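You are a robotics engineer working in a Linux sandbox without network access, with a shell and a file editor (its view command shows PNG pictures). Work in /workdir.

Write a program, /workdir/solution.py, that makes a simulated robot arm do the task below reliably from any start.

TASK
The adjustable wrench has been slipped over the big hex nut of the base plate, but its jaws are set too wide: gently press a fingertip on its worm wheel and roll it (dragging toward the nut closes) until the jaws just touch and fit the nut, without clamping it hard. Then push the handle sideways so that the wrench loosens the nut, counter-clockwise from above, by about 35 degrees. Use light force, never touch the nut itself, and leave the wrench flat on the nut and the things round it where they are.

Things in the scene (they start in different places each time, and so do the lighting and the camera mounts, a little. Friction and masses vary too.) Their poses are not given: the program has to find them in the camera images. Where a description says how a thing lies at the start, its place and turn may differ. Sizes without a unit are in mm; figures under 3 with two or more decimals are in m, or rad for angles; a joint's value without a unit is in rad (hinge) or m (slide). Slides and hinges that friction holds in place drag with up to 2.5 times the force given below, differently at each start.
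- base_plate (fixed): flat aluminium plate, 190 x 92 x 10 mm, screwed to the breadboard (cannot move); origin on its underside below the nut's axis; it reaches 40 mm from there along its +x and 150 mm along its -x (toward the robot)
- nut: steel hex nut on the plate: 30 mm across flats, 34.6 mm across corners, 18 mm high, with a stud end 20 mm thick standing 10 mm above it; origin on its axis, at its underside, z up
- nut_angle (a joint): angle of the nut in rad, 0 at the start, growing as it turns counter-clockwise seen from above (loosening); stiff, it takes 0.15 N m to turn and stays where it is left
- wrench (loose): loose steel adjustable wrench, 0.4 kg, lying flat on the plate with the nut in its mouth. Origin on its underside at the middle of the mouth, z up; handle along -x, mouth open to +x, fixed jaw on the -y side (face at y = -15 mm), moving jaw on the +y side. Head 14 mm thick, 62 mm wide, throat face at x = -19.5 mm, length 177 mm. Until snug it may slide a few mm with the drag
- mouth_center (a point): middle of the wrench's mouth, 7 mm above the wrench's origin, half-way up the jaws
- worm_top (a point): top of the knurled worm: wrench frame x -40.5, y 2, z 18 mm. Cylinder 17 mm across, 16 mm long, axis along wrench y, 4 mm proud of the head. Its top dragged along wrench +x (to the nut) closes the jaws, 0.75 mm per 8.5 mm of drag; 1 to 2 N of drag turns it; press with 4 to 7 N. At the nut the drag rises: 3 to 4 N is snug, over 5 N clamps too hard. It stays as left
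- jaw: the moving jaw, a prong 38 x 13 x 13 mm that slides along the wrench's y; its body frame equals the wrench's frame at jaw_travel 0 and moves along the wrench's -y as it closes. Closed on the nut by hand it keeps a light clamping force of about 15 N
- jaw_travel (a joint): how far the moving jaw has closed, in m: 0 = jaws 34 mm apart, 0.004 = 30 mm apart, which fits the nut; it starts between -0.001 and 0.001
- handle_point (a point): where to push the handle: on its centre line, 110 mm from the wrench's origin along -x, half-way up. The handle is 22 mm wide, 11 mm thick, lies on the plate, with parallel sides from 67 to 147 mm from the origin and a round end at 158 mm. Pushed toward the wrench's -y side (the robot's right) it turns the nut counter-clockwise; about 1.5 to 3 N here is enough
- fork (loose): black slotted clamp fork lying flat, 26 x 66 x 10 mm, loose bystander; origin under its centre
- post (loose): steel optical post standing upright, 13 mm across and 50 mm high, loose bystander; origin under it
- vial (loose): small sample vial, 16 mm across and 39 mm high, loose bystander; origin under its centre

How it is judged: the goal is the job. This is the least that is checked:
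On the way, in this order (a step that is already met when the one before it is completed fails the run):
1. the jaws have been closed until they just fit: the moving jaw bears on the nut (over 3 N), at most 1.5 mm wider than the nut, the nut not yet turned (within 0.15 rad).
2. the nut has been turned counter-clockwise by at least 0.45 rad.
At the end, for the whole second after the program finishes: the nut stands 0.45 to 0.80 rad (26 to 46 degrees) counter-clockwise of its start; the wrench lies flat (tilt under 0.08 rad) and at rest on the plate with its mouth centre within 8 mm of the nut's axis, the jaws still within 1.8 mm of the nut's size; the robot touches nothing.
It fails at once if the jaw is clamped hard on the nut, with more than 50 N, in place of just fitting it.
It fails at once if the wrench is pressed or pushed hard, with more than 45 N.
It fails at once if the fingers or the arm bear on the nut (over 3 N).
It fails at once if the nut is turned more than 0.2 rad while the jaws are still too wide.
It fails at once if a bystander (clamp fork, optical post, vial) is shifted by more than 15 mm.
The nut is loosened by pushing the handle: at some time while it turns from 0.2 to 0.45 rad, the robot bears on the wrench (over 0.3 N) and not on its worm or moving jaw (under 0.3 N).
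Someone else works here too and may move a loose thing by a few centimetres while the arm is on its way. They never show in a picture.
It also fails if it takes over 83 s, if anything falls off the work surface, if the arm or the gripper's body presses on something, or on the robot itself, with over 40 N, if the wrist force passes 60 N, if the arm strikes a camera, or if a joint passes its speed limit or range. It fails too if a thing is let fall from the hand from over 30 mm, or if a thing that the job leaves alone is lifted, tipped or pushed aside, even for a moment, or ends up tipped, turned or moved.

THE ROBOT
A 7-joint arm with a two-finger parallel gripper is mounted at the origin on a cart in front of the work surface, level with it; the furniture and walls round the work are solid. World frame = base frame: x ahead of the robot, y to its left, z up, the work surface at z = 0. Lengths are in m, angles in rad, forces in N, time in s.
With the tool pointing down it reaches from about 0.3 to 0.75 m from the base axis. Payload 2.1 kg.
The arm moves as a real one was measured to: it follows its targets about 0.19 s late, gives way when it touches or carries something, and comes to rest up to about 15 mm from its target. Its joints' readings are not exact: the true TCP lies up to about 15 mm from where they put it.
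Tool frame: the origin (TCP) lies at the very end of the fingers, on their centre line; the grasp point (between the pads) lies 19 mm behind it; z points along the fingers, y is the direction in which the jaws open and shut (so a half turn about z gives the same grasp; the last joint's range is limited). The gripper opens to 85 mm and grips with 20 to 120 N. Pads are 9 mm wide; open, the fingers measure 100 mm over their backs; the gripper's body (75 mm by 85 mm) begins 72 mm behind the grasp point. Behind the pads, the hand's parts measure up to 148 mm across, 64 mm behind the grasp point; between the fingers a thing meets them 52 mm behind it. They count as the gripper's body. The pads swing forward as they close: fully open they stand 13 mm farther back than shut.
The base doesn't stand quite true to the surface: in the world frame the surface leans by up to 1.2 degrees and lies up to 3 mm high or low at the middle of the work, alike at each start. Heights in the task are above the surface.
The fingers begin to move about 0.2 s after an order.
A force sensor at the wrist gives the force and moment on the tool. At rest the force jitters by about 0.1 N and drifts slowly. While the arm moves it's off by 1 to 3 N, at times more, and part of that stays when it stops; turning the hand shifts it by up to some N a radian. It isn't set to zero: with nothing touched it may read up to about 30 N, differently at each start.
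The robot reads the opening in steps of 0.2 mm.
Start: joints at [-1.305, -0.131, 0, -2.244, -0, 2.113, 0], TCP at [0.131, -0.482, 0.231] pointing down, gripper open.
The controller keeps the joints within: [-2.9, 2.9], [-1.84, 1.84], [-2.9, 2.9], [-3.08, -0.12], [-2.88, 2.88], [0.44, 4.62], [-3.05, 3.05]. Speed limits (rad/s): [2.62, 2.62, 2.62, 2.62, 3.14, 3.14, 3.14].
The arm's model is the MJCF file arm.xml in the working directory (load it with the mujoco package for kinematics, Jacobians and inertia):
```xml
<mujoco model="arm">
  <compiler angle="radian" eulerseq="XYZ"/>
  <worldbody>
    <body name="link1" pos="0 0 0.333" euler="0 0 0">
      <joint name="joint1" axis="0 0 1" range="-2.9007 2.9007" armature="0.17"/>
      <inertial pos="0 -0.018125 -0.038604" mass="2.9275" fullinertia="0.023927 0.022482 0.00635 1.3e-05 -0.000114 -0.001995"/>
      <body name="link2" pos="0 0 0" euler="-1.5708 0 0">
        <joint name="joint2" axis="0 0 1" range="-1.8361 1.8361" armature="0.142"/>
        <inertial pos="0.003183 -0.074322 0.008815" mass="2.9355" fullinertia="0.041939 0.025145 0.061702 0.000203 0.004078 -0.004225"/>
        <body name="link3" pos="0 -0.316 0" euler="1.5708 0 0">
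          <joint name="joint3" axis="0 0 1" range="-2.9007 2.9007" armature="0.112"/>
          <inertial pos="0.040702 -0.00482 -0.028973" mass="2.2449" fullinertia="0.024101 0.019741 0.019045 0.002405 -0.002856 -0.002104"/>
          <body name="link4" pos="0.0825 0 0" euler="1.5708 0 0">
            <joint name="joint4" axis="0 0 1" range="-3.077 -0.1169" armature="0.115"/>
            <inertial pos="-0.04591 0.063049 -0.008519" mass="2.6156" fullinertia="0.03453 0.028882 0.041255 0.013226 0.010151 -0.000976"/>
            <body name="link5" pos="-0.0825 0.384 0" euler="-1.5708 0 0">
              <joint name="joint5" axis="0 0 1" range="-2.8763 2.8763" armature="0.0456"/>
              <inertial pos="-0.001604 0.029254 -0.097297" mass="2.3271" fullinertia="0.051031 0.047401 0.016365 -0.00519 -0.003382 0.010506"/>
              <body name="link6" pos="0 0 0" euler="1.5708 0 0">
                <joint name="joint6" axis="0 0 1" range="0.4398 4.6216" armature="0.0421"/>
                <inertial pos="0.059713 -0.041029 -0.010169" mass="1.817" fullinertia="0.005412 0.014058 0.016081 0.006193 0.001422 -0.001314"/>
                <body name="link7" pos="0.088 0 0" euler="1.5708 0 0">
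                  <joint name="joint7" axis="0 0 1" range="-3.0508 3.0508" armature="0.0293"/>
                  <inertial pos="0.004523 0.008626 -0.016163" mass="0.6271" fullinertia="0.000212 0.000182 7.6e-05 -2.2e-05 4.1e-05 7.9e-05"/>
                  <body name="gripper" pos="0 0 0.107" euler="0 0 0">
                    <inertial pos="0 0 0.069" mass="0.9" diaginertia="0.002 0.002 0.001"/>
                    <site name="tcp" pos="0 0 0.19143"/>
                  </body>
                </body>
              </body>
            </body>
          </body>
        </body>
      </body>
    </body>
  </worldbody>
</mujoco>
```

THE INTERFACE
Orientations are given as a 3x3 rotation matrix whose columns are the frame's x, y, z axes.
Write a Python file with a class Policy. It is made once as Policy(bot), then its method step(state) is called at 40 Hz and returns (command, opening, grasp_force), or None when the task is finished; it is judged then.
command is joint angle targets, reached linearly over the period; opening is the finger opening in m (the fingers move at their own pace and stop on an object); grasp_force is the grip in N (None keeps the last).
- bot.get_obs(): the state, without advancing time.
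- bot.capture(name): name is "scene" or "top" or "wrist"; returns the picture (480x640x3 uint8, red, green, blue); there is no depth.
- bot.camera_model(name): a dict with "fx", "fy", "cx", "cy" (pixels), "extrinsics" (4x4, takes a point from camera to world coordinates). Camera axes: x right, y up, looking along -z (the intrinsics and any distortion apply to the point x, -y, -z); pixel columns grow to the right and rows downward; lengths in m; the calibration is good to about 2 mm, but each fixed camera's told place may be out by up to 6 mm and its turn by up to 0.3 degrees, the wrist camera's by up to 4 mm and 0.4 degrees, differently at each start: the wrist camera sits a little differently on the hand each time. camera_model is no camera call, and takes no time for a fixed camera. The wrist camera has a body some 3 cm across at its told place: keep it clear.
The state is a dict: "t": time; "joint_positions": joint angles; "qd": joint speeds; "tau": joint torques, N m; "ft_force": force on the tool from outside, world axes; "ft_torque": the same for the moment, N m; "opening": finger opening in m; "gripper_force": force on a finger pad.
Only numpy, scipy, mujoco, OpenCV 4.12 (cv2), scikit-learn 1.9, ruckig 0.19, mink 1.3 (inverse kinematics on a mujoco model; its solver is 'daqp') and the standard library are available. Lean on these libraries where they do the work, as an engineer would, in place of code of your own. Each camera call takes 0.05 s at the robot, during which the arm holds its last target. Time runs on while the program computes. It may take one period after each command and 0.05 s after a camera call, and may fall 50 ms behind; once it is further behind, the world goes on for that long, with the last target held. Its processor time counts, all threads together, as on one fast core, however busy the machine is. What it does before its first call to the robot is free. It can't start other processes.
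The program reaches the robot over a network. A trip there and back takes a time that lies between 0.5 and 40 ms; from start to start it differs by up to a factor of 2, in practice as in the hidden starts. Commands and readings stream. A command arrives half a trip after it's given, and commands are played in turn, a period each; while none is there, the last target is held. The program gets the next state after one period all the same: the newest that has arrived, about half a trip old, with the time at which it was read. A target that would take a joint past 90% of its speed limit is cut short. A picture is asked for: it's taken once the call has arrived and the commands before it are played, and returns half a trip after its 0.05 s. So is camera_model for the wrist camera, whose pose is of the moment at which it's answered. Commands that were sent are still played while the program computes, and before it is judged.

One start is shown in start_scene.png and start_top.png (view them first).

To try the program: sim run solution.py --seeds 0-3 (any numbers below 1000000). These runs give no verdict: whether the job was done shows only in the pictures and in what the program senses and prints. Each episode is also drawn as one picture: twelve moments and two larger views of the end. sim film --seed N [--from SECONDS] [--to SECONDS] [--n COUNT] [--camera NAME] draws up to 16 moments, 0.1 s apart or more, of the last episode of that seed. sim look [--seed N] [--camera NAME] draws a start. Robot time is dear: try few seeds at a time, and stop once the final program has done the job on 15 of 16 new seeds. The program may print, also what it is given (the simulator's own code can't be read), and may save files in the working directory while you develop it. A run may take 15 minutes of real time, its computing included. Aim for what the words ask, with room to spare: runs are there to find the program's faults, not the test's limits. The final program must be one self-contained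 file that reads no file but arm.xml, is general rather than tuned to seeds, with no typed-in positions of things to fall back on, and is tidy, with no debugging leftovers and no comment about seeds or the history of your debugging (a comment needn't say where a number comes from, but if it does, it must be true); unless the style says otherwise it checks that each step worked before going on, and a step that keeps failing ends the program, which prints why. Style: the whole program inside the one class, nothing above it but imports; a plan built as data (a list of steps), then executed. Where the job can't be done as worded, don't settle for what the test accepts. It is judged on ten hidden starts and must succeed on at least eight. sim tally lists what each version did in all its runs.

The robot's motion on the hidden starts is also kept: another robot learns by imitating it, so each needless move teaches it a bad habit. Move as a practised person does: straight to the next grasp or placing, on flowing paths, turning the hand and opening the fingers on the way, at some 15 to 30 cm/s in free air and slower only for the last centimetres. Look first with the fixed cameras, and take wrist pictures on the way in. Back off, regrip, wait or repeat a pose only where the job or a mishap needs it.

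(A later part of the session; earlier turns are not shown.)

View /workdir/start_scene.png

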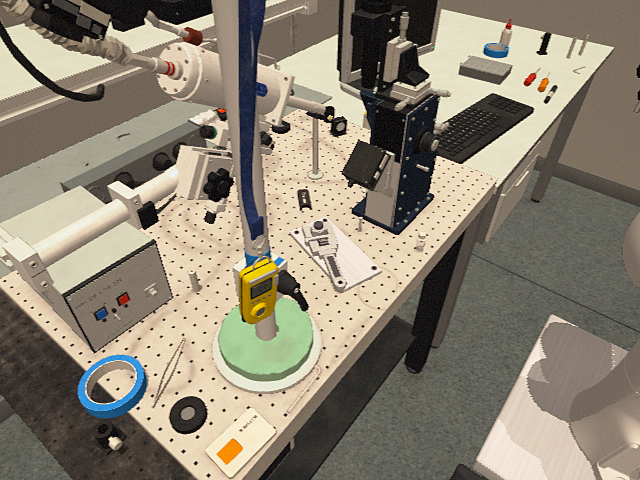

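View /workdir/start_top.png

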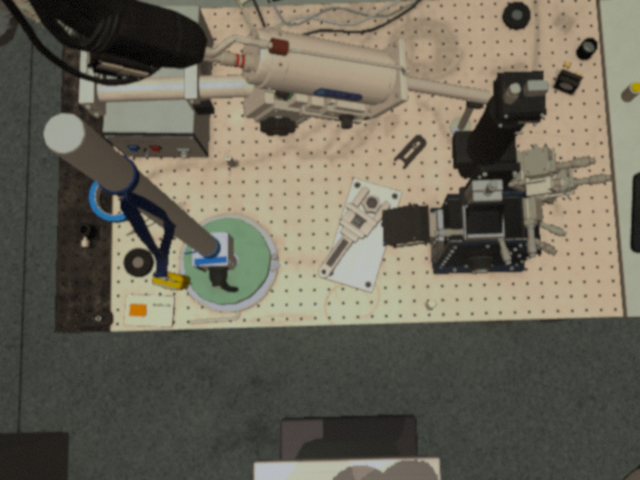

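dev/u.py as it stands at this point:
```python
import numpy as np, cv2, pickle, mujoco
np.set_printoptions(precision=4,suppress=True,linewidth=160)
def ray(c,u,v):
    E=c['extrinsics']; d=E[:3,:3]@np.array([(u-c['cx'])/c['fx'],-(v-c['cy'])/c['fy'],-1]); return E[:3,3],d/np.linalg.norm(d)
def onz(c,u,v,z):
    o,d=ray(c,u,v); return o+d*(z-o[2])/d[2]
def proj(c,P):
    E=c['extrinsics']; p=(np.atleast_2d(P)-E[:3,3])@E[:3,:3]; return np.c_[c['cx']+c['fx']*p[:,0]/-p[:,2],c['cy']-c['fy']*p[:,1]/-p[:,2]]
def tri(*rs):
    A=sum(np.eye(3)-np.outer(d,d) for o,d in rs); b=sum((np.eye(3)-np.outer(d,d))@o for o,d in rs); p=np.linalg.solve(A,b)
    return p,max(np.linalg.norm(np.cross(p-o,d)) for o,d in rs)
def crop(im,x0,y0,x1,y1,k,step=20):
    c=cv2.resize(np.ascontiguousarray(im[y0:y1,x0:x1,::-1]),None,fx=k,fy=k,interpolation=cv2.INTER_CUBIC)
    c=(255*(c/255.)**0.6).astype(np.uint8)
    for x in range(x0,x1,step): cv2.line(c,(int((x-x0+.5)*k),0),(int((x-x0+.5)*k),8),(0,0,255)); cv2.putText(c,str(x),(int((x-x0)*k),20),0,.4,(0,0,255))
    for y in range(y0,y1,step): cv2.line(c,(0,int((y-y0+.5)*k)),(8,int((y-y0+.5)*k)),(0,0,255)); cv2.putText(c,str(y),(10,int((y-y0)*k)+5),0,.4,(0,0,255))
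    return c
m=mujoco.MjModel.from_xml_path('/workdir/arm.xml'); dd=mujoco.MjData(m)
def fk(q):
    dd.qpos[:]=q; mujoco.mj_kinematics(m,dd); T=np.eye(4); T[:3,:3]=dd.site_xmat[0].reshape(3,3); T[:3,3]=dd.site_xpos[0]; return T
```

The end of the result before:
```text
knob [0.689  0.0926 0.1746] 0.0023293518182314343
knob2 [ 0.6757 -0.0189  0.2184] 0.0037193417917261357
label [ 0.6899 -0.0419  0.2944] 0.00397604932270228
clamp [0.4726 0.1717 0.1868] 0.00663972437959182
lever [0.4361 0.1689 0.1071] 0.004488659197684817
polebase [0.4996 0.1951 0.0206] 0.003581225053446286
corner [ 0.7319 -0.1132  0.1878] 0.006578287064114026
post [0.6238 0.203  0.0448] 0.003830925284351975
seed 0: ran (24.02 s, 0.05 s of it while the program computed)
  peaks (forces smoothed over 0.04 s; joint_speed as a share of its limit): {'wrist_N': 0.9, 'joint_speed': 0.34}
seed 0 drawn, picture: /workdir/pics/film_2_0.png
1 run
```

```bash
cd /workdir/dev; python -c "
import matplotlib" ; python -c "
from u import *
log,pics=pickle.load(open('ex1.pkl','rb'))
for p in pics:
  T=fk(p['st']['joint_positions']);X=np.linalg.inv(T)@p['wrist'][1]['extrinsics'];print(T[:3,3],X[:3,3],X[:3,2],p['st']['opening'],p['st']['ft_force'])
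cv2.imwrite('m.png',np.vstack([np.hstack([pics[i]['wrist'][0] for i in (0,2,3)]),np.hstack([pics[0]['scene'][0],pics[2]['scene'][0],pics[2]['top'][0]])])[:,:,::-1])
for st,q in log[::8]:
  a=fk(q)[:3,3];b=fk(st['joint_positions'])[:3,3];print('%.2f'%st['t'],(a*1e3).round(1),((b-a)*1e3).round(1),(st['ft_force']-log[0][0]['ft_force']).round(1),((st['joint_positions']-q)*1e3).round(1))
"
```

View /workdir/dev/m.png

```text
[0.5222 0.0271 0.1296] [-0.0742 -0.0002 -0.1714] [-0.2645 -0.     -0.9644] 0.0 [ 2.6317  5.0652 -8.6382]
[0.5663 0.0112 0.0753] [-0.0742 -0.0002 -0.1714] [-0.2645 -0.     -0.9644] 0.0 [ 2.6746  5.2064 -8.7308]
[0.5668 0.0035 0.0595] [-0.0742 -0.0002 -0.1713] [-0.2645 -0.0001 -0.9644] 0.0 [ 2.916   5.3324 -8.4621]
[0.5315 0.0178 0.0557] [-0.0742 -0.0002 -0.1714] [-0.2645 -0.0001 -0.9644] 0.0 [ 3.1006  4.9568 -8.3538]
[0.5704 0.0009 0.0596] [-0.0742 -0.0002 -0.1714] [-0.2645 -0.0001 -0.9644] 0.0 [ 2.9105  5.192  -8.6696]
[ 0.5591 -0.0001  0.0545] [-0.0742 -0.0002 -0.1714] [-0.2645 -0.0001 -0.9644] 0.0 [ 2.7326  5.1766 -8.3224]
[0.5701 0.0004 0.06  ] [-0.0742 -0.0002 -0.1714] [-0.2645  0.     -0.9644] 0.0 [ 2.9517  5.1633 -8.4461]
[ 0.5755 -0.0011  0.0731] [-0.0742 -0.0002 -0.1714] [-0.2645 -0.     -0.9644] 0.0 [ 2.8013  4.9418 -8.7002]
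[ 0.5702 -0.0014  0.0617] [-0.0742 -0.0002 -0.1714] [-0.2645 -0.0001 -0.9644] 0.0 [ 2.7531  4.9803 -8.4521]
[0.57   0.0172 0.0617] [-0.0742 -0.0002 -0.1713] [-0.2645 -0.0001 -0.9644] 0.0 [ 2.908   4.9865 -8.3996]
[0.5702 0.0029 0.0618] [-0.0742 -0.0002 -0.1713] [-0.2645 -0.0001 -0.9644] 0.0 [ 2.6073  5.1114 -8.453 ]
0.00 [ 131.6 -482.6  231.9] [-0.1 -0.   0. ] [0. 0. 0.] [-0.3 -1.   0.1 -1.3  0.   1.5 -0.1]
0.19 [ 137.  -476.5  231.9] [-5.6 -6.2  0. ] [-0.   0.1 -0.1] [-14.2  12.2   0.   13.2   0.    0.3 -15.7]
0.39 [ 150.4 -461.4  231.9] [-15.4 -19.9  -0.4] [-1.2 -0.4  0.5] [-41.7  43.6   0.1  46.2   0.   -2.3 -54.3]
0.59 [ 170.5 -438.3  232. ] [-22.2 -33.1  -3.2] [-1.6 -0.1 -0.9] [-66.2  79.9   0.1  78.1   0.   -4.5 -88. ]
0.79 [ 195.8 -408.1  232. ] [-25.8 -42.9  -3.9] [-0.9  0.2 -0.8] [ -87.2  101.3    0.3   95.9   -0.    -4.9 -113.6]
0.99 [ 224.1 -371.   231.8] [-27.6 -50.9  -3.1] [-0.4  0.1 -0.5] [-109.   111.2    1.6  103.     0.    -2.7 -137.8]
1.19 [ 253.  -327.1  231.4] [-26.7 -58.5  -2.4] [ 0.2 -0.4 -0.1] [-130.5  117.7    3.1  104.9    0.     2.4 -161.5]
1.39 [ 279.6 -275.8  230.6] [-22.6 -66.4  -2. ] [-0.1  0.8 -0.4] [-151.9  125.2    4.6  105.7   -0.    10.6 -185.2]
1.59 [ 300.8 -217.1  229.1] [-15.4 -74.1  -1.5] [-0.4  0.8  0.6] [-174.9  134.8    5.8  107.8    0.    17.5 -211. ]
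1.79 [ 317.9 -154.5  226.1] [ -9.3 -77.6   0.4] [-1.2  0.3 -0.6] [-197.9  125.8    6.9   99.3    0.    14.4 -236.8]
1.99 [335.7 -95.2 220. ] [ -9.4 -72.6   4.5] [0.5 0.6 0.3] [-204.3   70.2    7.9   65.5   -0.    -6.2 -246.3]
2.19 [358.6 -46.2 209.9] [-19.4 -58.6  10.5] [-0.9  0.6 -0.3] [-176.9  -25.3    8.    12.6    0.   -49.9 -221.9]
2.39 [389.6 -12.  195.5] [-36.3 -40.2  19.9] [-0.6 -0.1 -0.2] [-121.3 -135.7    8.   -50.4   -0.   -92.3 -167.9]
2.59 [426.7   7.7 178.2] [-52.6 -23.7  24.6] [-1.5  0.4  0.1] [ -66.4 -219.3    8.  -125.1    0.   -84.5 -112.1]
2.79 [463.7  18.6 161. ] [-58.2 -14.3  27. ] [ 0.2  0.8 -1. ] [ -35.9 -235.5    8.  -160.3   -0.   -60.8  -77.1]
2.99 [495.2  24.7 146.2] [-53.1  -9.9  25.2] [-0.1 -1.3  0.2] [ -23.6 -203.2    8.  -156.    -0.   -37.4  -58. ]
3.19 [517.8  28.2 135.7] [-42.3  -7.4  18.5] [ 0.2 -0.6  0.3] [ -18.4 -149.1    8.  -127.7   -0.   -20.4  -45.2]
3.39 [529.1  29.9 130.4] [-28.   -5.3   9.7] [-0.1 -0.2  0.1] [-15.4 -87.8   8.  -82.5   0.  -12.  -33.8]
3.59 [530.  30. 130.] [-13.8  -3.4   1.6] [ 0.2  0.4 -0.3] [-13.3 -31.8   8.  -34.    0.  -10.2 -23.8]
3.79 [530.  30. 130.] [-8.7 -2.9 -0.9] [ 0.2 -0.1 -0.2] [-12.9 -13.    8.  -16.6   0.  -10.2 -21.2]
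3.99 [530.  30. 130.] [-7.8 -2.9 -0.5] [ 0.   0.3 -0. ] [-12.9 -12.3   8.  -14.6   0.  -10.2 -20.8]
4.19 [530.  30. 130.] [-7.8 -2.9 -0.4] [-0.2  0.  -0.1] [-12.9 -12.3   8.  -14.4  -0.  -10.2 -20.8]
4.61 [531.9  29.1 127.6] [-9.7 -2.   2. ] [-0.1  0.2 -0.1] [-13.6 -21.5   8.  -19.7   9.1 -13.7 -29.2]
4.81 [541.2  25.  116.3] [-18.6   2.3  12.7] [-0.4 -0.4  0.1] [-16.4 -63.7   8.  -45.1  53.2 -28.3 -65.9]
5.01 [554.2  19.3 100.4] [-26.2   6.3  22.1] [ 0.5 -0.5  0.3] [ -17.6 -102.1    8.   -72.8   92.8  -32.6  -96.9]
5.21 [566.7  13.7  85.2] [-28.1   6.5  22.7] [ 0.3 -1.  -0.4] [ -16.5 -109.     8.   -85.2   96.   -23.5  -99.5]
5.41 [574.3  10.3  75.9] [-23.5   4.7  15.3] [-0.4  0.9 -1.2] [-14.2 -81.7   8.  -71.1  73.  -14.1 -77.2]
5.61 [575.  10.  75.] [-14.7   1.8   3.6] [ 0.4  0.5 -0.2] [-11.7 -33.9   8.  -35.6  37.4 -11.4 -42. ]
5.81 [575.  10.  75.] [-10.4   1.3  -0.6] [ 0.5  0.2 -0.2] [-11.1 -14.4   8.  -18.6  28.9 -11.4 -33. ]
6.01 [575.  10.  75.] [-8.9  1.2  0.2] [0.1 0.3 0.1] [-11.1 -13.5   8.  -15.4  28.2 -11.3 -32.4]
6.21 [575.  10.  75.] [-8.7  1.2  0.3] [ 0.1  0.1 -0.3] [-11.1 -13.5   8.  -15.   28.1 -11.4 -32.3]
6.62 [575.    9.6  74.3] [-8.7  1.7  1.1] [-0.1  0.1 -0.1] [-10.3 -14.8   8.  -14.7  28.5 -13.1 -32. ]
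6.83 [575.    7.5  70.8] [-8.7  3.6  4.5] [0.3 0.2 0. ] [ -6.3 -20.8   8.  -13.   30.2 -21.2 -30.7]
7.03 [575.    4.6  65.9] [-9.1  5.2  7.8] [ 0.1 -0.  -0. ] [ -0.8 -26.4   6.1 -11.   31.6 -31.2 -29.1]
7.22 [575.    1.9  61.1] [-8.7  5.7  8.1] [ 0.2  0.3 -0. ] [  4.6 -25.8   2.1  -9.2  31.9 -33.2 -27.5]
7.42 [575.    0.2  58.3] [-8.4  5.1  5.7] [-0.2  0.2 -0.1] [  7.9 -20.3  -1.8  -8.2  31.1 -29.4 -26.6]
7.62 [575.   0.  58.] [-8.3  3.8  2.3] [ 0.1  0.2 -0.6] [  7.5 -13.4  -3.9  -8.1  29.5 -22.9 -26.5]
7.83 [575.   0.  58.] [-8.3  3.5  1.5] [ 0.3  0.3 -0.1] [  7.  -11.7  -4.   -8.1  29.2 -21.3 -26.5]
8.03 [575.   0.  58.] [-8.2  3.5  1.5] [ 0.3  0.1 -0.1] [  7.1 -11.7  -4.   -8.1  29.1 -21.1 -26.5]
8.22 [575.   0.  58.] [-8.2  3.5  1.5] [0.4 0.1 0. ] [  7.  -11.7  -4.   -8.1  29.1 -21.1 -26.5]
8.63 [573.1   0.9  58.1] [-6.3  2.7  1.4] [ 0.4  0.2 -0.2] [  7.7  -7.5  -4.   -2.5  19.1 -22.  -34.2]
8.83 [563.8   5.   58.5] [ 3.  -1.7  1. ] [ 0.1  0.3 -0.4] [ 10.3  13.6  -4.   27.2 -28.7 -30.1 -61.2]
9.03 [550.8  10.7  59.1] [14.4 -8.  -0.8] [ 0.3 -0.6  1.4] [ 11.6  47.   -4.   73.5 -85.  -50.  -68.8]
9.23 [538.3  16.3  59.6] [18.9 -8.5 -6.3] [ 0.3  0.2 -0.6] [ 10.3  74.3  -4.  102.1 -92.6 -61.8 -68.9]
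9.43 [530.7  19.7  60. ] [15.2 -6.4 -7.7] [0.4 0.4 0.7] [  7.1  69.4  -4.   90.7 -70.1 -56.6 -50.6]
9.63 [530.  20.  60.] [ 6.2 -3.2 -6.1] [ 0.9 -0.5  0.2] [  5.2  41.   -4.   49.8 -33.7 -35.7 -20.2]
9.83 [530.  20.  60.] [ 2.  -2.4 -4.5] [ 0.2 -0.2  0.2] [  5.   26.3  -4.   31.7 -24.5 -29.   -9.2]
10.03 [530.  20.  60.] [ 1.5 -2.2 -4.2] [ 0.5 -0.  -0.2] [  4.9  24.1  -4.   29.1 -23.3 -27.9  -6.8]
10.23 [530.  20.  60.] [ 1.4 -2.2 -4.3] [ 0.3 -0.2  0.1] [  4.9  24.1  -4.   28.8 -23.1 -27.6  -6.3]
10.65 [531.9  19.1  60. ] [-0.5 -1.3 -4.3] [ 0.4 -0.1  0.2] [  4.7  18.3  -4.   19.2 -13.  -21.1   1.4]
10.85 [541.2  15.   60. ] [-9.7  2.7 -4.3] [ 0.3 -0.2 -0. ] [  3.   -8.6  -4.  -24.8  34.3   6.9  38. ]
11.05 [554.2   9.3  60. ] [-19.6   7.   -2.3] [ 1.   0.1 -0.1] [ -1.  -43.4  -4.  -75.   85.6  37.4  61.5]
11.25 [566.7   3.7  60. ] [-21.5   6.4   2.3] [0.1 0.3 0.5] [ -5.1 -61.1  -3.8 -88.   90.8  40.3  64.3]
11.45 [574.3   0.3  60. ] [-16.6   4.4   3. ] [ 0.2 -0.5 -1. ] [ -4.3 -49.3  -3.6 -67.2  68.2  28.5  46.2]
11.65 [575.   0.  60.] [-8.   1.9  1.1] [0.6 0.1 0.6] [ -1.2 -25.5  -3.6 -37.6  31.8  21.7  16.2]
11.85 [575.   0.  60.] [-5.   1.1 -0.5] [ 0.1 -0.2  0.1] [ -0.6 -15.1  -3.6 -26.4  22.4  19.8   5.6]
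12.05 [575.   0.  60.] [-4.6  1.  -0.5] [ 0.1  0.1 -0.3] [ -0.5 -14.1  -3.6 -24.8  21.2  19.    3.1]
12.25 [575.   0.  60.] [-4.6  0.9 -0.4] [ 0.3  0.1 -0.1] [ -0.5 -14.1  -3.6 -24.5  21.   18.8   2.6]
12.67 [574.4   0.   60. ] [-3.9  0.9 -0.4] [ 0.1 -0.  -0.1] [ -0.6 -12.7  -3.6 -22.2  21.2  17.9   2.2]
12.87 [571.4   0.   60. ] [-1.   0.9 -0.4] [ 0.2  0.  -0.1] [ -0.6  -5.5  -3.6 -10.8  22.2  13.7   0.7]
13.07 [566.9   0.   60. ] [ 3.4  0.8 -0.4] [ 0.5  0.1 -0.1] [-0.7  5.3 -3.6  6.2 23.1  7.1 -1.6]
13.27 [561.9   0.   60. ] [ 8.   0.6 -0.6] [ 0.1  0.3 -0. ] [-0.8 17.  -3.6 24.2 23.9  0.1 -4.1]
13.47 [557.7   0.   60. ] [ 9.1  0.3 -2.8] [-0.2  0.4  0.2] [-0.8 27.1 -3.6 34.3 24.3 -5.5 -6.2]
13.67 [555.2   0.   60. ] [ 7.6  0.1 -5.5] [ 0.3 -0.  -0.2] [-0.6 32.7 -3.6 36.  24.1 -8.6 -7.5]
13.87 [555.   0.  60.] [ 5.1 -0.  -6.3] [-0.   0.   0.1] [-0.5 30.1 -3.6 30.1 23.5 -8.9 -7.6]
14.07 [555.   0.  60.] [ 4.2 -0.1 -5.7] [0.1 0.3 0.1] [-0.5 26.9 -3.6 26.9 23.4 -8.9 -7.6]
14.35 [555.6  -0.   60. ] [ 3.4 -0.1 -5.5] [0.1 0.1 0.1] [-0.5 24.5 -3.6 23.9 23.2 -8.1 -7.3]
14.55 [558.6  -0.   60. ] [ 0.4 -0.1 -5.5] [0.1 0.2 0. ] [-0.4 17.4 -3.6 12.8 22.  -4.3 -5.8]
14.75 [563.1  -0.   60. ] [-4.1 -0.1 -5.5] [0.  0.  0.1] [-0.3  6.7 -3.6 -4.  20.3  1.7 -3.5]
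14.95 [568.1  -0.   60. ] [-8.8 -0.  -5.3] [-0.2  0.  -0.3] [ -0.2  -5.   -3.6 -22.   18.5   8.3  -1. ]
15.15 [572.3  -0.   60. ] [-9.8  0.1 -3. ] [-0.6  0.4 -0.2] [ -0.2 -15.2  -3.6 -32.2  16.9  14.    1.2]
15.35 [574.8  -0.   60. ] [-8.2  0.3 -0.2] [ 0.3 -0.3 -0.3] [ -0.2 -21.   -3.6 -34.   16.   17.3   2.4]
15.55 [575.   0.  60.] [-5.7  0.4  0.8] [ 0.  -0.4 -0.2] [ -0.1 -19.   -3.6 -28.6  15.9  17.6   2.5]
15.75 [575.   0.  60.] [-4.9  0.5  0.3] [ 0.4 -0.1 -0.2] [ -0.1 -16.   -3.6 -25.7  15.9  17.6   2.5]
16.03 [575.   -0.   60.6] [-4.8  0.4 -0.6] [ 0.2 -0.  -0. ] [ -0.2 -14.   -3.6 -25.2  15.6  18.9   2.9]
16.23 [575.   -0.   63.6] [-4.6  0.5 -3.4] [ 0.2  0.1 -0.3] [ -0.5  -8.3  -3.6 -25.2  13.9  24.7   4.7]
16.43 [575.   -0.   68.1] [-3.8  0.2 -6.9] [-0.3 -0.5 -0. ] [ -1.    0.3  -3.6 -22.5  11.5  29.9   7.5]
16.63 [575.   -0.   73.1] [-2.4 -0.2 -9.8] [ 0.2  0.1 -0.2] [ -1.5   9.5  -3.6 -17.    8.9  32.6  10. ]
16.83 [575.   -0.   77.3] [ -0.7  -0.6 -11.6] [ 0.2  0.2 -0.3] [ -2.   17.2  -3.6 -10.3   6.7  32.5  11. ]
17.03 [575.   -0.   79.8] [  0.3  -0.9 -10.8] [ 0.  -0.2  0.4] [-1.9 18.3 -3.6 -6.1  5.5 28.9 10.9]
17.23 [575.  -0.  80.] [ 0.5 -1.  -7.9] [ 0.2 -0.3  0.1] [-1.6 13.2 -3.6 -5.1  5.4 23.2 10.1]
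17.43 [575.  -0.  80.] [ 0.5 -1.1 -6.9] [ 0.2 -0.1 -0.2] [-1.5 11.3 -3.6 -5.   5.3 21.4  9.8]
17.72 [575.    0.   79.4] [ 0.5 -1.1 -6.3] [-0.1  0.2 -0.3] [-1.4 10.2 -3.6 -4.9  5.7 20.   9.4]
17.92 [575.    0.   76.4] [ 0.5 -1.1 -3.3] [ 0.1 -0.1 -0.1] [-1.1  4.7 -3.6 -3.9  7.2 13.7  7.7]
18.12 [575.    0.   71.9] [ 0.5 -1.1  1.2] [ 0.2  0.  -0.1] [-0.6 -3.7 -3.7 -2.7  9.5  4.3  5. ]
18.32 [575.    0.   66.9] [ 0.4 -1.1  6. ] [ 0.2 -0.1  0. ] [ -0.1 -12.6  -3.6  -1.6  12.1  -6.    2. ]
18.52 [575.    0.   62.7] [-1.  -1.2  7.2] [-0.1 -0.1  0. ] [  0.4 -15.4  -3.6  -0.7  14.4 -14.7  -0.6]
18.72 [575.    0.   60.2] [-3.1 -1.3  5. ] [0.2 0.2 0. ] [  0.6 -12.   -3.6  -0.3  15.8 -19.7  -2.1]
18.92 [575.   0.  60.] [-4.5 -1.3  2.3] [ 0.4  0.1 -0.2] [  0.6  -7.3  -3.6  -0.3  15.9 -20.2  -2.2]
19.12 [575.   0.  60.] [-4.8 -1.4  1.7] [ 0.3 -0.   0.2] [  0.6  -6.3  -3.6  -0.3  15.9 -20.1  -2.2]
19.40 [575.    0.6  60. ] [-4.8 -2.   1.7] [ 0.2 -0.2 -0. ] [ -0.4  -6.4  -3.6  -0.4  15.8 -19.9  -3.2]
19.60 [575.    3.6  60. ] [-4.8 -4.8  1.7] [ 0.5 -0.  -0. ] [ -5.5  -6.8  -3.6  -1.4  15.4 -18.7  -8. ]
19.80 [575.    8.1  60. ] [-4.8 -7.3  1.8] [-0.   0.2 -0. ] [ -9.8  -7.6  -3.5  -2.9  14.7 -16.8 -15.2]
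20.00 [575.   13.1  60. ] [-4.8 -8.   1.7] [ 0.4  0.1 -0.1] [-11.   -8.5  -3.5  -4.7  13.9 -14.7 -23.1]
20.20 [575.   17.3  60. ] [-4.9 -7.5  1.7] [ 0.1 -0.2  0.2] [-10.2  -9.4  -3.5  -6.4  13.3 -12.9 -29.8]
20.40 [575.   19.8  60. ] [-4.9 -5.8  1.7] [ 0.  -0.   0.1] [ -7.3  -9.9  -3.5  -7.4  12.9 -11.8 -31.4]
20.60 [575.  20.  60.] [-5.  -3.3  1.7] [ 0.6 -0.  -0.1] [ -2.9 -10.   -3.5  -7.5  12.9 -11.7 -28.1]
20.80 [575.  20.  60.] [-5.  -2.9  1.7] [ 0.4 -0.  -0.1] [ -2.1 -10.   -3.5  -7.5  12.8 -11.7 -27.3]
21.08 [575.   19.4  60. ] [-5.  -2.2  1.7] [ 0.3 -0.1 -0.2] [ -1.   -9.8  -3.5  -7.2  12.9 -11.9 -26.4]
21.28 [575.   16.4  60. ] [-5.   0.7  1.7] [ 0.3  0.2 -0.1] [  4.2  -9.2  -3.5  -6.   13.4 -13.3 -21.6]
21.48 [575.   11.9  60. ] [-5.   5.3  1.7] [ 0.3  0.1 -0.1] [ 12.2  -8.3  -3.5  -4.2  14.1 -15.3 -14.4]
21.68 [575.    6.9  60. ] [-5.   8.1  1.7] [ 0.3  0.7 -0.3] [ 17.2  -7.4  -3.6  -2.5  14.9 -17.3  -6.6]
21.88 [575.    2.7  60. ] [-4.9  7.4  1.7] [0.2 0.1 0.3] [ 16.   -6.7  -3.6  -1.1  15.5 -19.1   0.2]
22.08 [575.    0.2  60. ] [-4.8  5.5  1.7] [ 0.3 -0.1  0.3] [ 12.6  -6.3  -3.6  -0.3  15.9 -20.1   4.1]
22.28 [575.   0.  60.] [-4.8  3.3  1.8] [ 0.2  0.1 -0.1] [  8.8  -6.3  -3.6  -0.3  15.9 -20.2   4.5]
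22.48 [575.   0.  60.] [-4.8  2.9  1.8] [0.2 0.1 0. ] [  8.2  -6.3  -3.6  -0.3  15.9 -20.2   4.5]
Traceback (most recent call last):
  File "<string>", line 2, in <module>
    import matplotlib
ModuleNotFoundError: No module named 'matplotlib'
```

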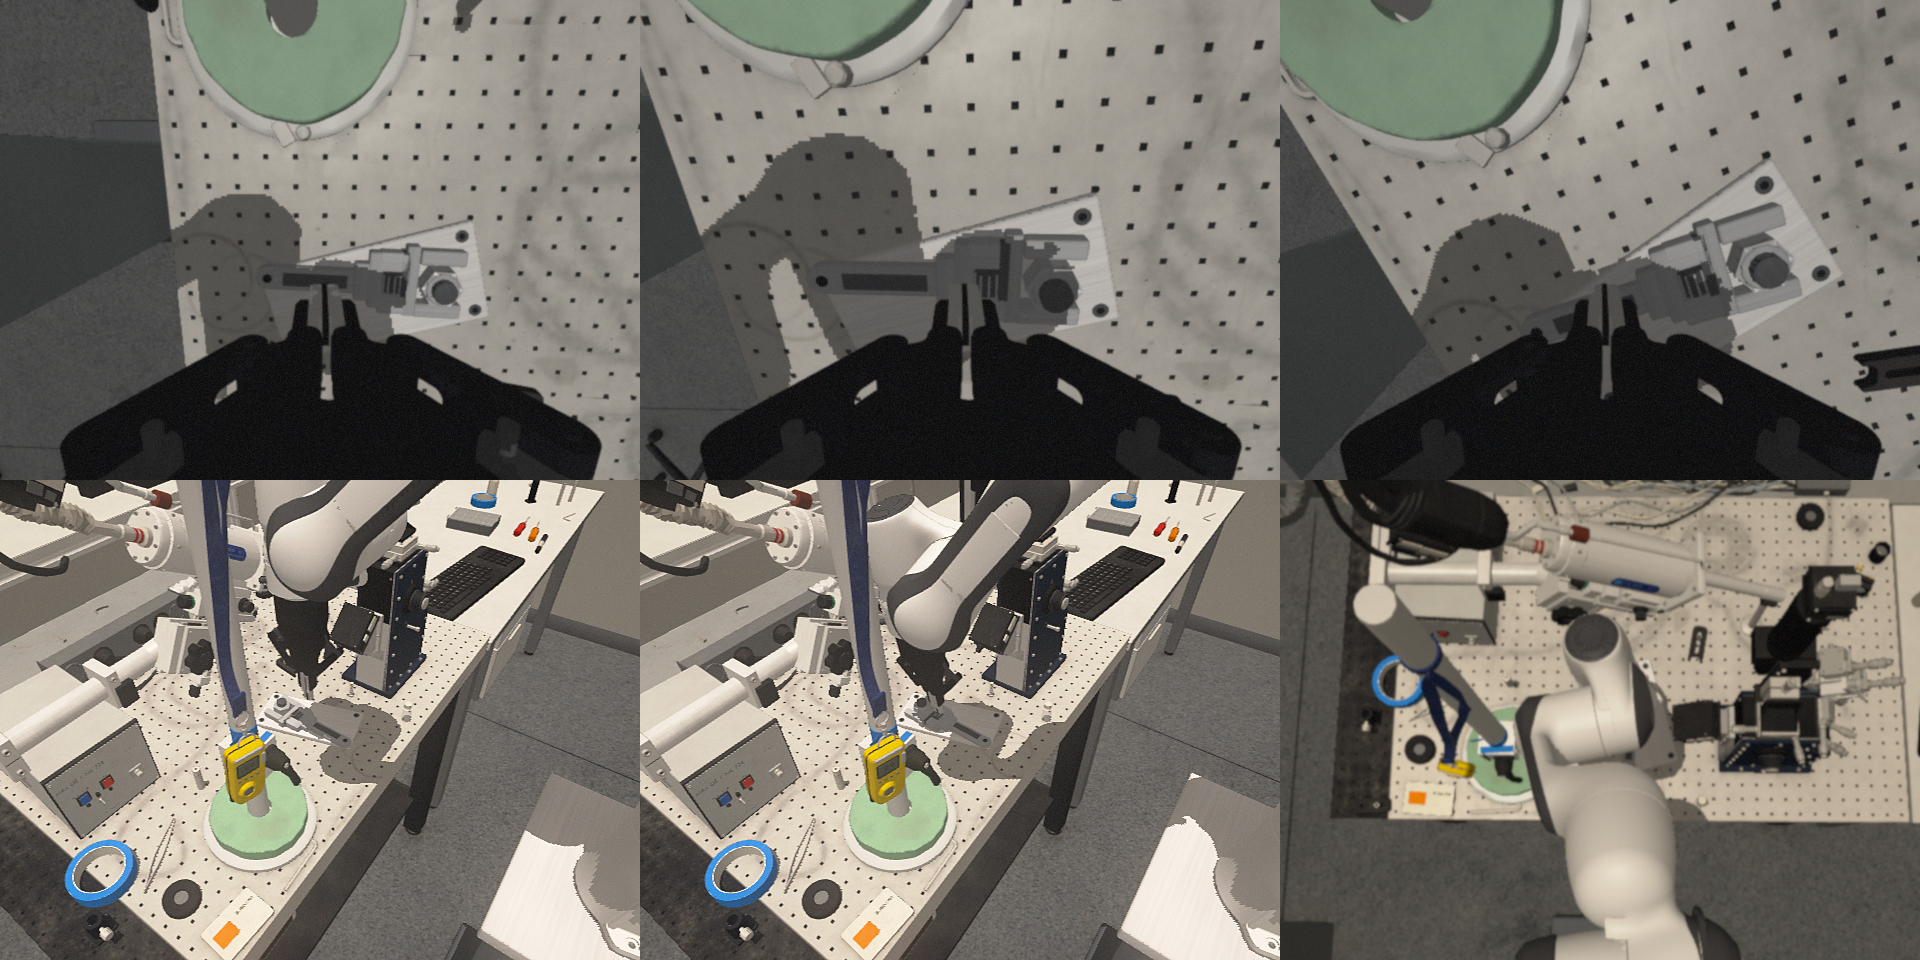

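```bash
cd /workdir/dev; python -c "
from u import *
log,pics=pickle.load(open('ex1.pkl','rb'))
cv2.imwrite('m.png',np.vstack([crop(pics[2]['wrist'][0],160,185,490,345,5),crop(pics[3]['wrist'][0],235,155,565,355,5)]))
# controller identification
Q=np.array([s['joint_positions'] for s,_ in log]);V=np.array([s['qd'] for s,_ in log]);TA=np.array([s['tau'] for s,_ in log]);C=np.array([q for _,q in log]);t=np.array([s['t'] for s,_ in log])
print(np.diff(t)[:30])
G=[];Js=[]
for q in Q:
  dd.qpos[:]=q;dd.qvel[:]=0;mujoco.mj_forward(m,dd);G.append(dd.qfrc_bias.copy());J=np.zeros((6,7));mujoco.mj_jacSite(m,dd,J[:3],J[3:],0);Js.append(J)
G=np.array(G)
for lag in (1,2,3,4):
  A=[];b=[]
  for i in range(5,len(Q)):
    e=C[i-lag]-Q[i];J=Js[i];v=V[i]
    A.append(np.c_[np.diag(e),-np.diag(v),J[:3].T@J[:3]@e,J[3:].T@J[3:]@e,-J[:3].T@J[:3]@v,-J[3:].T@J[3:]@v,np.eye(7)]);b.append(TA[i]-G[i])
  A=np.vstack(A);b=np.concatenate(b);x=np.linalg.lstsq(A,b,rcond=None)[0];print(lag,x.round(2),(A@x-b).reshape(-1,7).std(0))
for i in range(440,880,16): print((TA[i]-G[i]).round(2),((C[i]-Q[i])*1e3).round(1),(V[i]*1e3).round())
"; cd ..; for s in $(seq 6 45); do sim look --seed $s --camera top; done | tail -1
```

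View /workdir/dev/m.png

```text
[0.0167 0.025  0.025  0.025  0.025  0.025  0.025  0.025  0.025  0.025  0.025  0.025  0.025  0.025  0.025  0.025  0.025  0.025  0.025  0.025  0.025  0.025
 0.025  0.025  0.025  0.025  0.025  0.025  0.025  0.025 ]
1 [ 41.58  36.32  41.27  21.23  28.54  18.82   9.48   8.74   9.03  -1.63   5.05   5.8    3.1    2.07 117.65  10.62  22.16   1.27   0.46  -0.53   0.45  -0.35
  -0.11  -0.02  -0.05] [0.3832 0.4728 0.3242 0.4055 0.255  0.1441 0.1463]
2 [ 51.54  41.85  39.89  24.62  30.76  19.13   9.94   9.49   9.94  -1.41   5.85   5.78   2.84   1.95 132.22  11.85  21.85   1.33   0.44  -0.5    0.45  -0.39
  -0.08  -0.04  -0.05] [0.3343 0.4112 0.3103 0.3709 0.1915 0.1134 0.1252]
3 [ 59.63  47.69  39.14  27.81  32.07  19.31  10.13   9.49  10.69  -1.01   6.42   5.44   2.49   1.76 144.5   12.91  20.29   1.28   0.43  -0.47   0.45  -0.43
  -0.06  -0.06  -0.05] [0.2877 0.3483 0.2979 0.3387 0.1289 0.091  0.1094]
4 [ 64.49  53.25  39.05  30.36  32.46  19.41  10.11   8.67  11.08  -0.59   6.62   4.82   2.07   1.53 153.31  13.7   17.54   1.1    0.42  -0.44   0.45  -0.46
  -0.06  -0.07  -0.05] [0.2541 0.2955 0.2878 0.3159 0.0791 0.0817 0.1023]
[ 0.98 -0.25  1.02  0.67 -1.12 -0.44 -0.39] [  0.6  15.1   3.6  26.4 -22.4 -19.8  -5.6] [  0.  20.   0.  22. -14.  -5. -24.]
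[ 0.86 -0.04  1.08  0.77 -1.2  -0.39 -0.43] [  0.5  14.1   3.6  24.5 -21.  -18.8  -2.6] [-2. -0.  0. -0. -1. -1. -3.]
[ 0.99 -0.11  0.97  0.44 -1.16 -0.41 -0.28] [  0.6   5.5   3.6  10.8 -22.2 -13.7  -0.7] [-1.  0.  0. -0. -1. -2. -1.]
[ 0.94 -0.57  1.11 -1.26 -1.02 -0.42 -0.38] [  0.8 -17.    3.6 -24.2 -23.9  -0.1   4.1] [  0.   0.  -1. -13.  -6.   1.   1.]
[ 0.91 -2.53  1.09 -0.9  -1.19  0.15 -0.14] [  0.6 -32.7   3.6 -36.  -24.1   8.6   7.5] [ -0.  -5.  -0. -36.  -5.   0.  -0.]
[ 0.98 -2.18  1.14 -1.04 -1.17  0.2  -0.19] [  0.5 -26.9   3.6 -26.9 -23.4   8.9   7.6] [ 1. -9.  1. -7.  0. -1. -1.]
[ 0.98 -2.17  1.11 -0.73 -1.11  0.24 -0.18] [  0.4 -17.4   3.6 -12.8 -22.    4.3   5.8] [-1. -0.  1.  0.  0.  1.  1.]
[ 0.85 -1.55  0.98  0.9  -0.94  0.25 -0.23] [  0.2   5.    3.6  22.  -18.5  -8.3   1. ] [ 0.  0.  2. 13. -1.  2.  0.]
[ 0.69  0.44  0.89  0.73 -0.91 -0.36 -0.35] [  0.2  21.    3.6  34.  -16.  -17.3  -2.4] [-0.  3.  0. 34.  0. -0. -1.]
[ 0.81  0.06  0.89  0.71 -0.89 -0.36 -0.29] [  0.1  16.    3.6  25.7 -15.9 -17.6  -2.5] [ 0.  9. -1.  7. -0.  1.  1.]
[ 0.83 -0.18  0.85  0.76 -0.81 -0.5  -0.31] [  0.5   8.3   3.6  25.2 -13.9 -24.7  -4.7] [ 0. -2.  1.  9.  0. -8. -2.]
[ 0.95 -1.77  0.98  0.76 -0.67 -0.42 -0.4 ] [  1.5  -9.5   3.6  17.   -8.9 -32.6 -10. ] [ -0.   0.   0.  39.   1. -44.  -8.]
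[ 1.05 -2.39  1.12  0.8  -0.45 -0.36 -0.41] [  1.9 -18.3   3.6   6.1  -5.5 -28.9 -10.9] [  2. -28.  -1.  14.  -2. -40.  -5.]
[ 0.97 -2.21  1.14  0.64 -0.43 -0.35 -0.38] [  1.5 -11.3   3.6   5.   -5.3 -21.4  -9.8] [-2.  1.  1.  1.  0.  0. -0.]
[ 0.91 -1.75  0.98  0.43 -0.43 -0.37 -0.46] [  1.1  -4.7   3.6   3.9  -7.2 -13.7  -7.7] [-1.  0.  0.  1. -1.  1.  0.]
[ 0.95  0.43  0.99 -0.83 -0.6  -0.16 -0.38] [  0.1  12.6   3.6   1.6 -12.1   6.   -2. ] [-0.  8. -0. -0. -1.  1. -2.]
[ 0.83 -0.07  1.04 -0.42 -0.72  0.57 -0.23] [ -0.6  12.    3.6   0.3 -15.8  19.7   2.1] [-1. 36. -0.  0. -0.  1. -1.]
[ 0.82  0.03  1.04 -0.31 -0.74  0.66 -0.21] [ -0.6   6.3   3.6   0.3 -15.9  20.1   2.2] [-1. -1. -1. -1.  1.  0. -0.]
[ 1.3   0.01  1.29 -0.28 -0.77  0.79 -0.24] [  5.5   6.8   3.6   1.4 -15.4  18.7   8. ] [ 5.  1.  1. -1. -1.  1.  1.]
[ 0.98 -0.05  1.12 -0.14 -0.62  0.51  0.17] [ 11.    8.5   3.5   4.7 -13.9  14.7  23.1] [40.  0. -1.  1.  0.  0.  1.]
[ 0.99  0.1   1.06 -0.04 -0.4   0.49  0.35] [  7.3   9.9   3.5   7.4 -12.9  11.8  31.4] [31.  1.  0. -0.  1.  1. 22.]
[ 0.9   0.07  1.01 -0.02 -0.44  0.54  0.42] [  2.1  10.    3.5   7.5 -12.8  11.7  27.3] [ 2. -0.  1. -1.  1. -1.  0.]
[ 0.41  0.06  0.56 -0.05 -0.43  0.46  0.35] [ -4.2   9.2   3.5   6.  -13.4  13.3  21.6] [-1. -1. -1. -1. -1.  2. -1.]
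[-0.75  0.07 -0.28 -0.12 -0.5   0.6   0.09] [-17.2   7.4   3.6   2.5 -14.9  17.3   6.6] [-36.   0.  -1.  -1.  -0.  -2.   0.]
[-0.35 -0.04  0.01 -0.27 -0.73  0.58 -0.26] [-12.6   6.3   3.6   0.3 -15.9  20.1  -4.1] [-30.  -0.   0.  -0.  -1.   0.  -1.]
[-0.41 -0.03  0.06 -0.34 -0.75  0.62 -0.23] [ -8.2   6.3   3.6   0.3 -15.9  20.2  -4.5] [-0. -0.  0. -1.  0.  0.  2.]
picture: /workdir/pics/look_48.png
Traceback (most recent call last):
  File "<string>", line 18, in <module>
    for i in range(440,880,16): print((TA[i]-G[i]).round(2),((C[i]-Q[i])*1e3).round(1),(V[i]*1e3).round())
                                       ~~^^^
IndexError: index 856 is out of bounds for axis 0 with size 844
```

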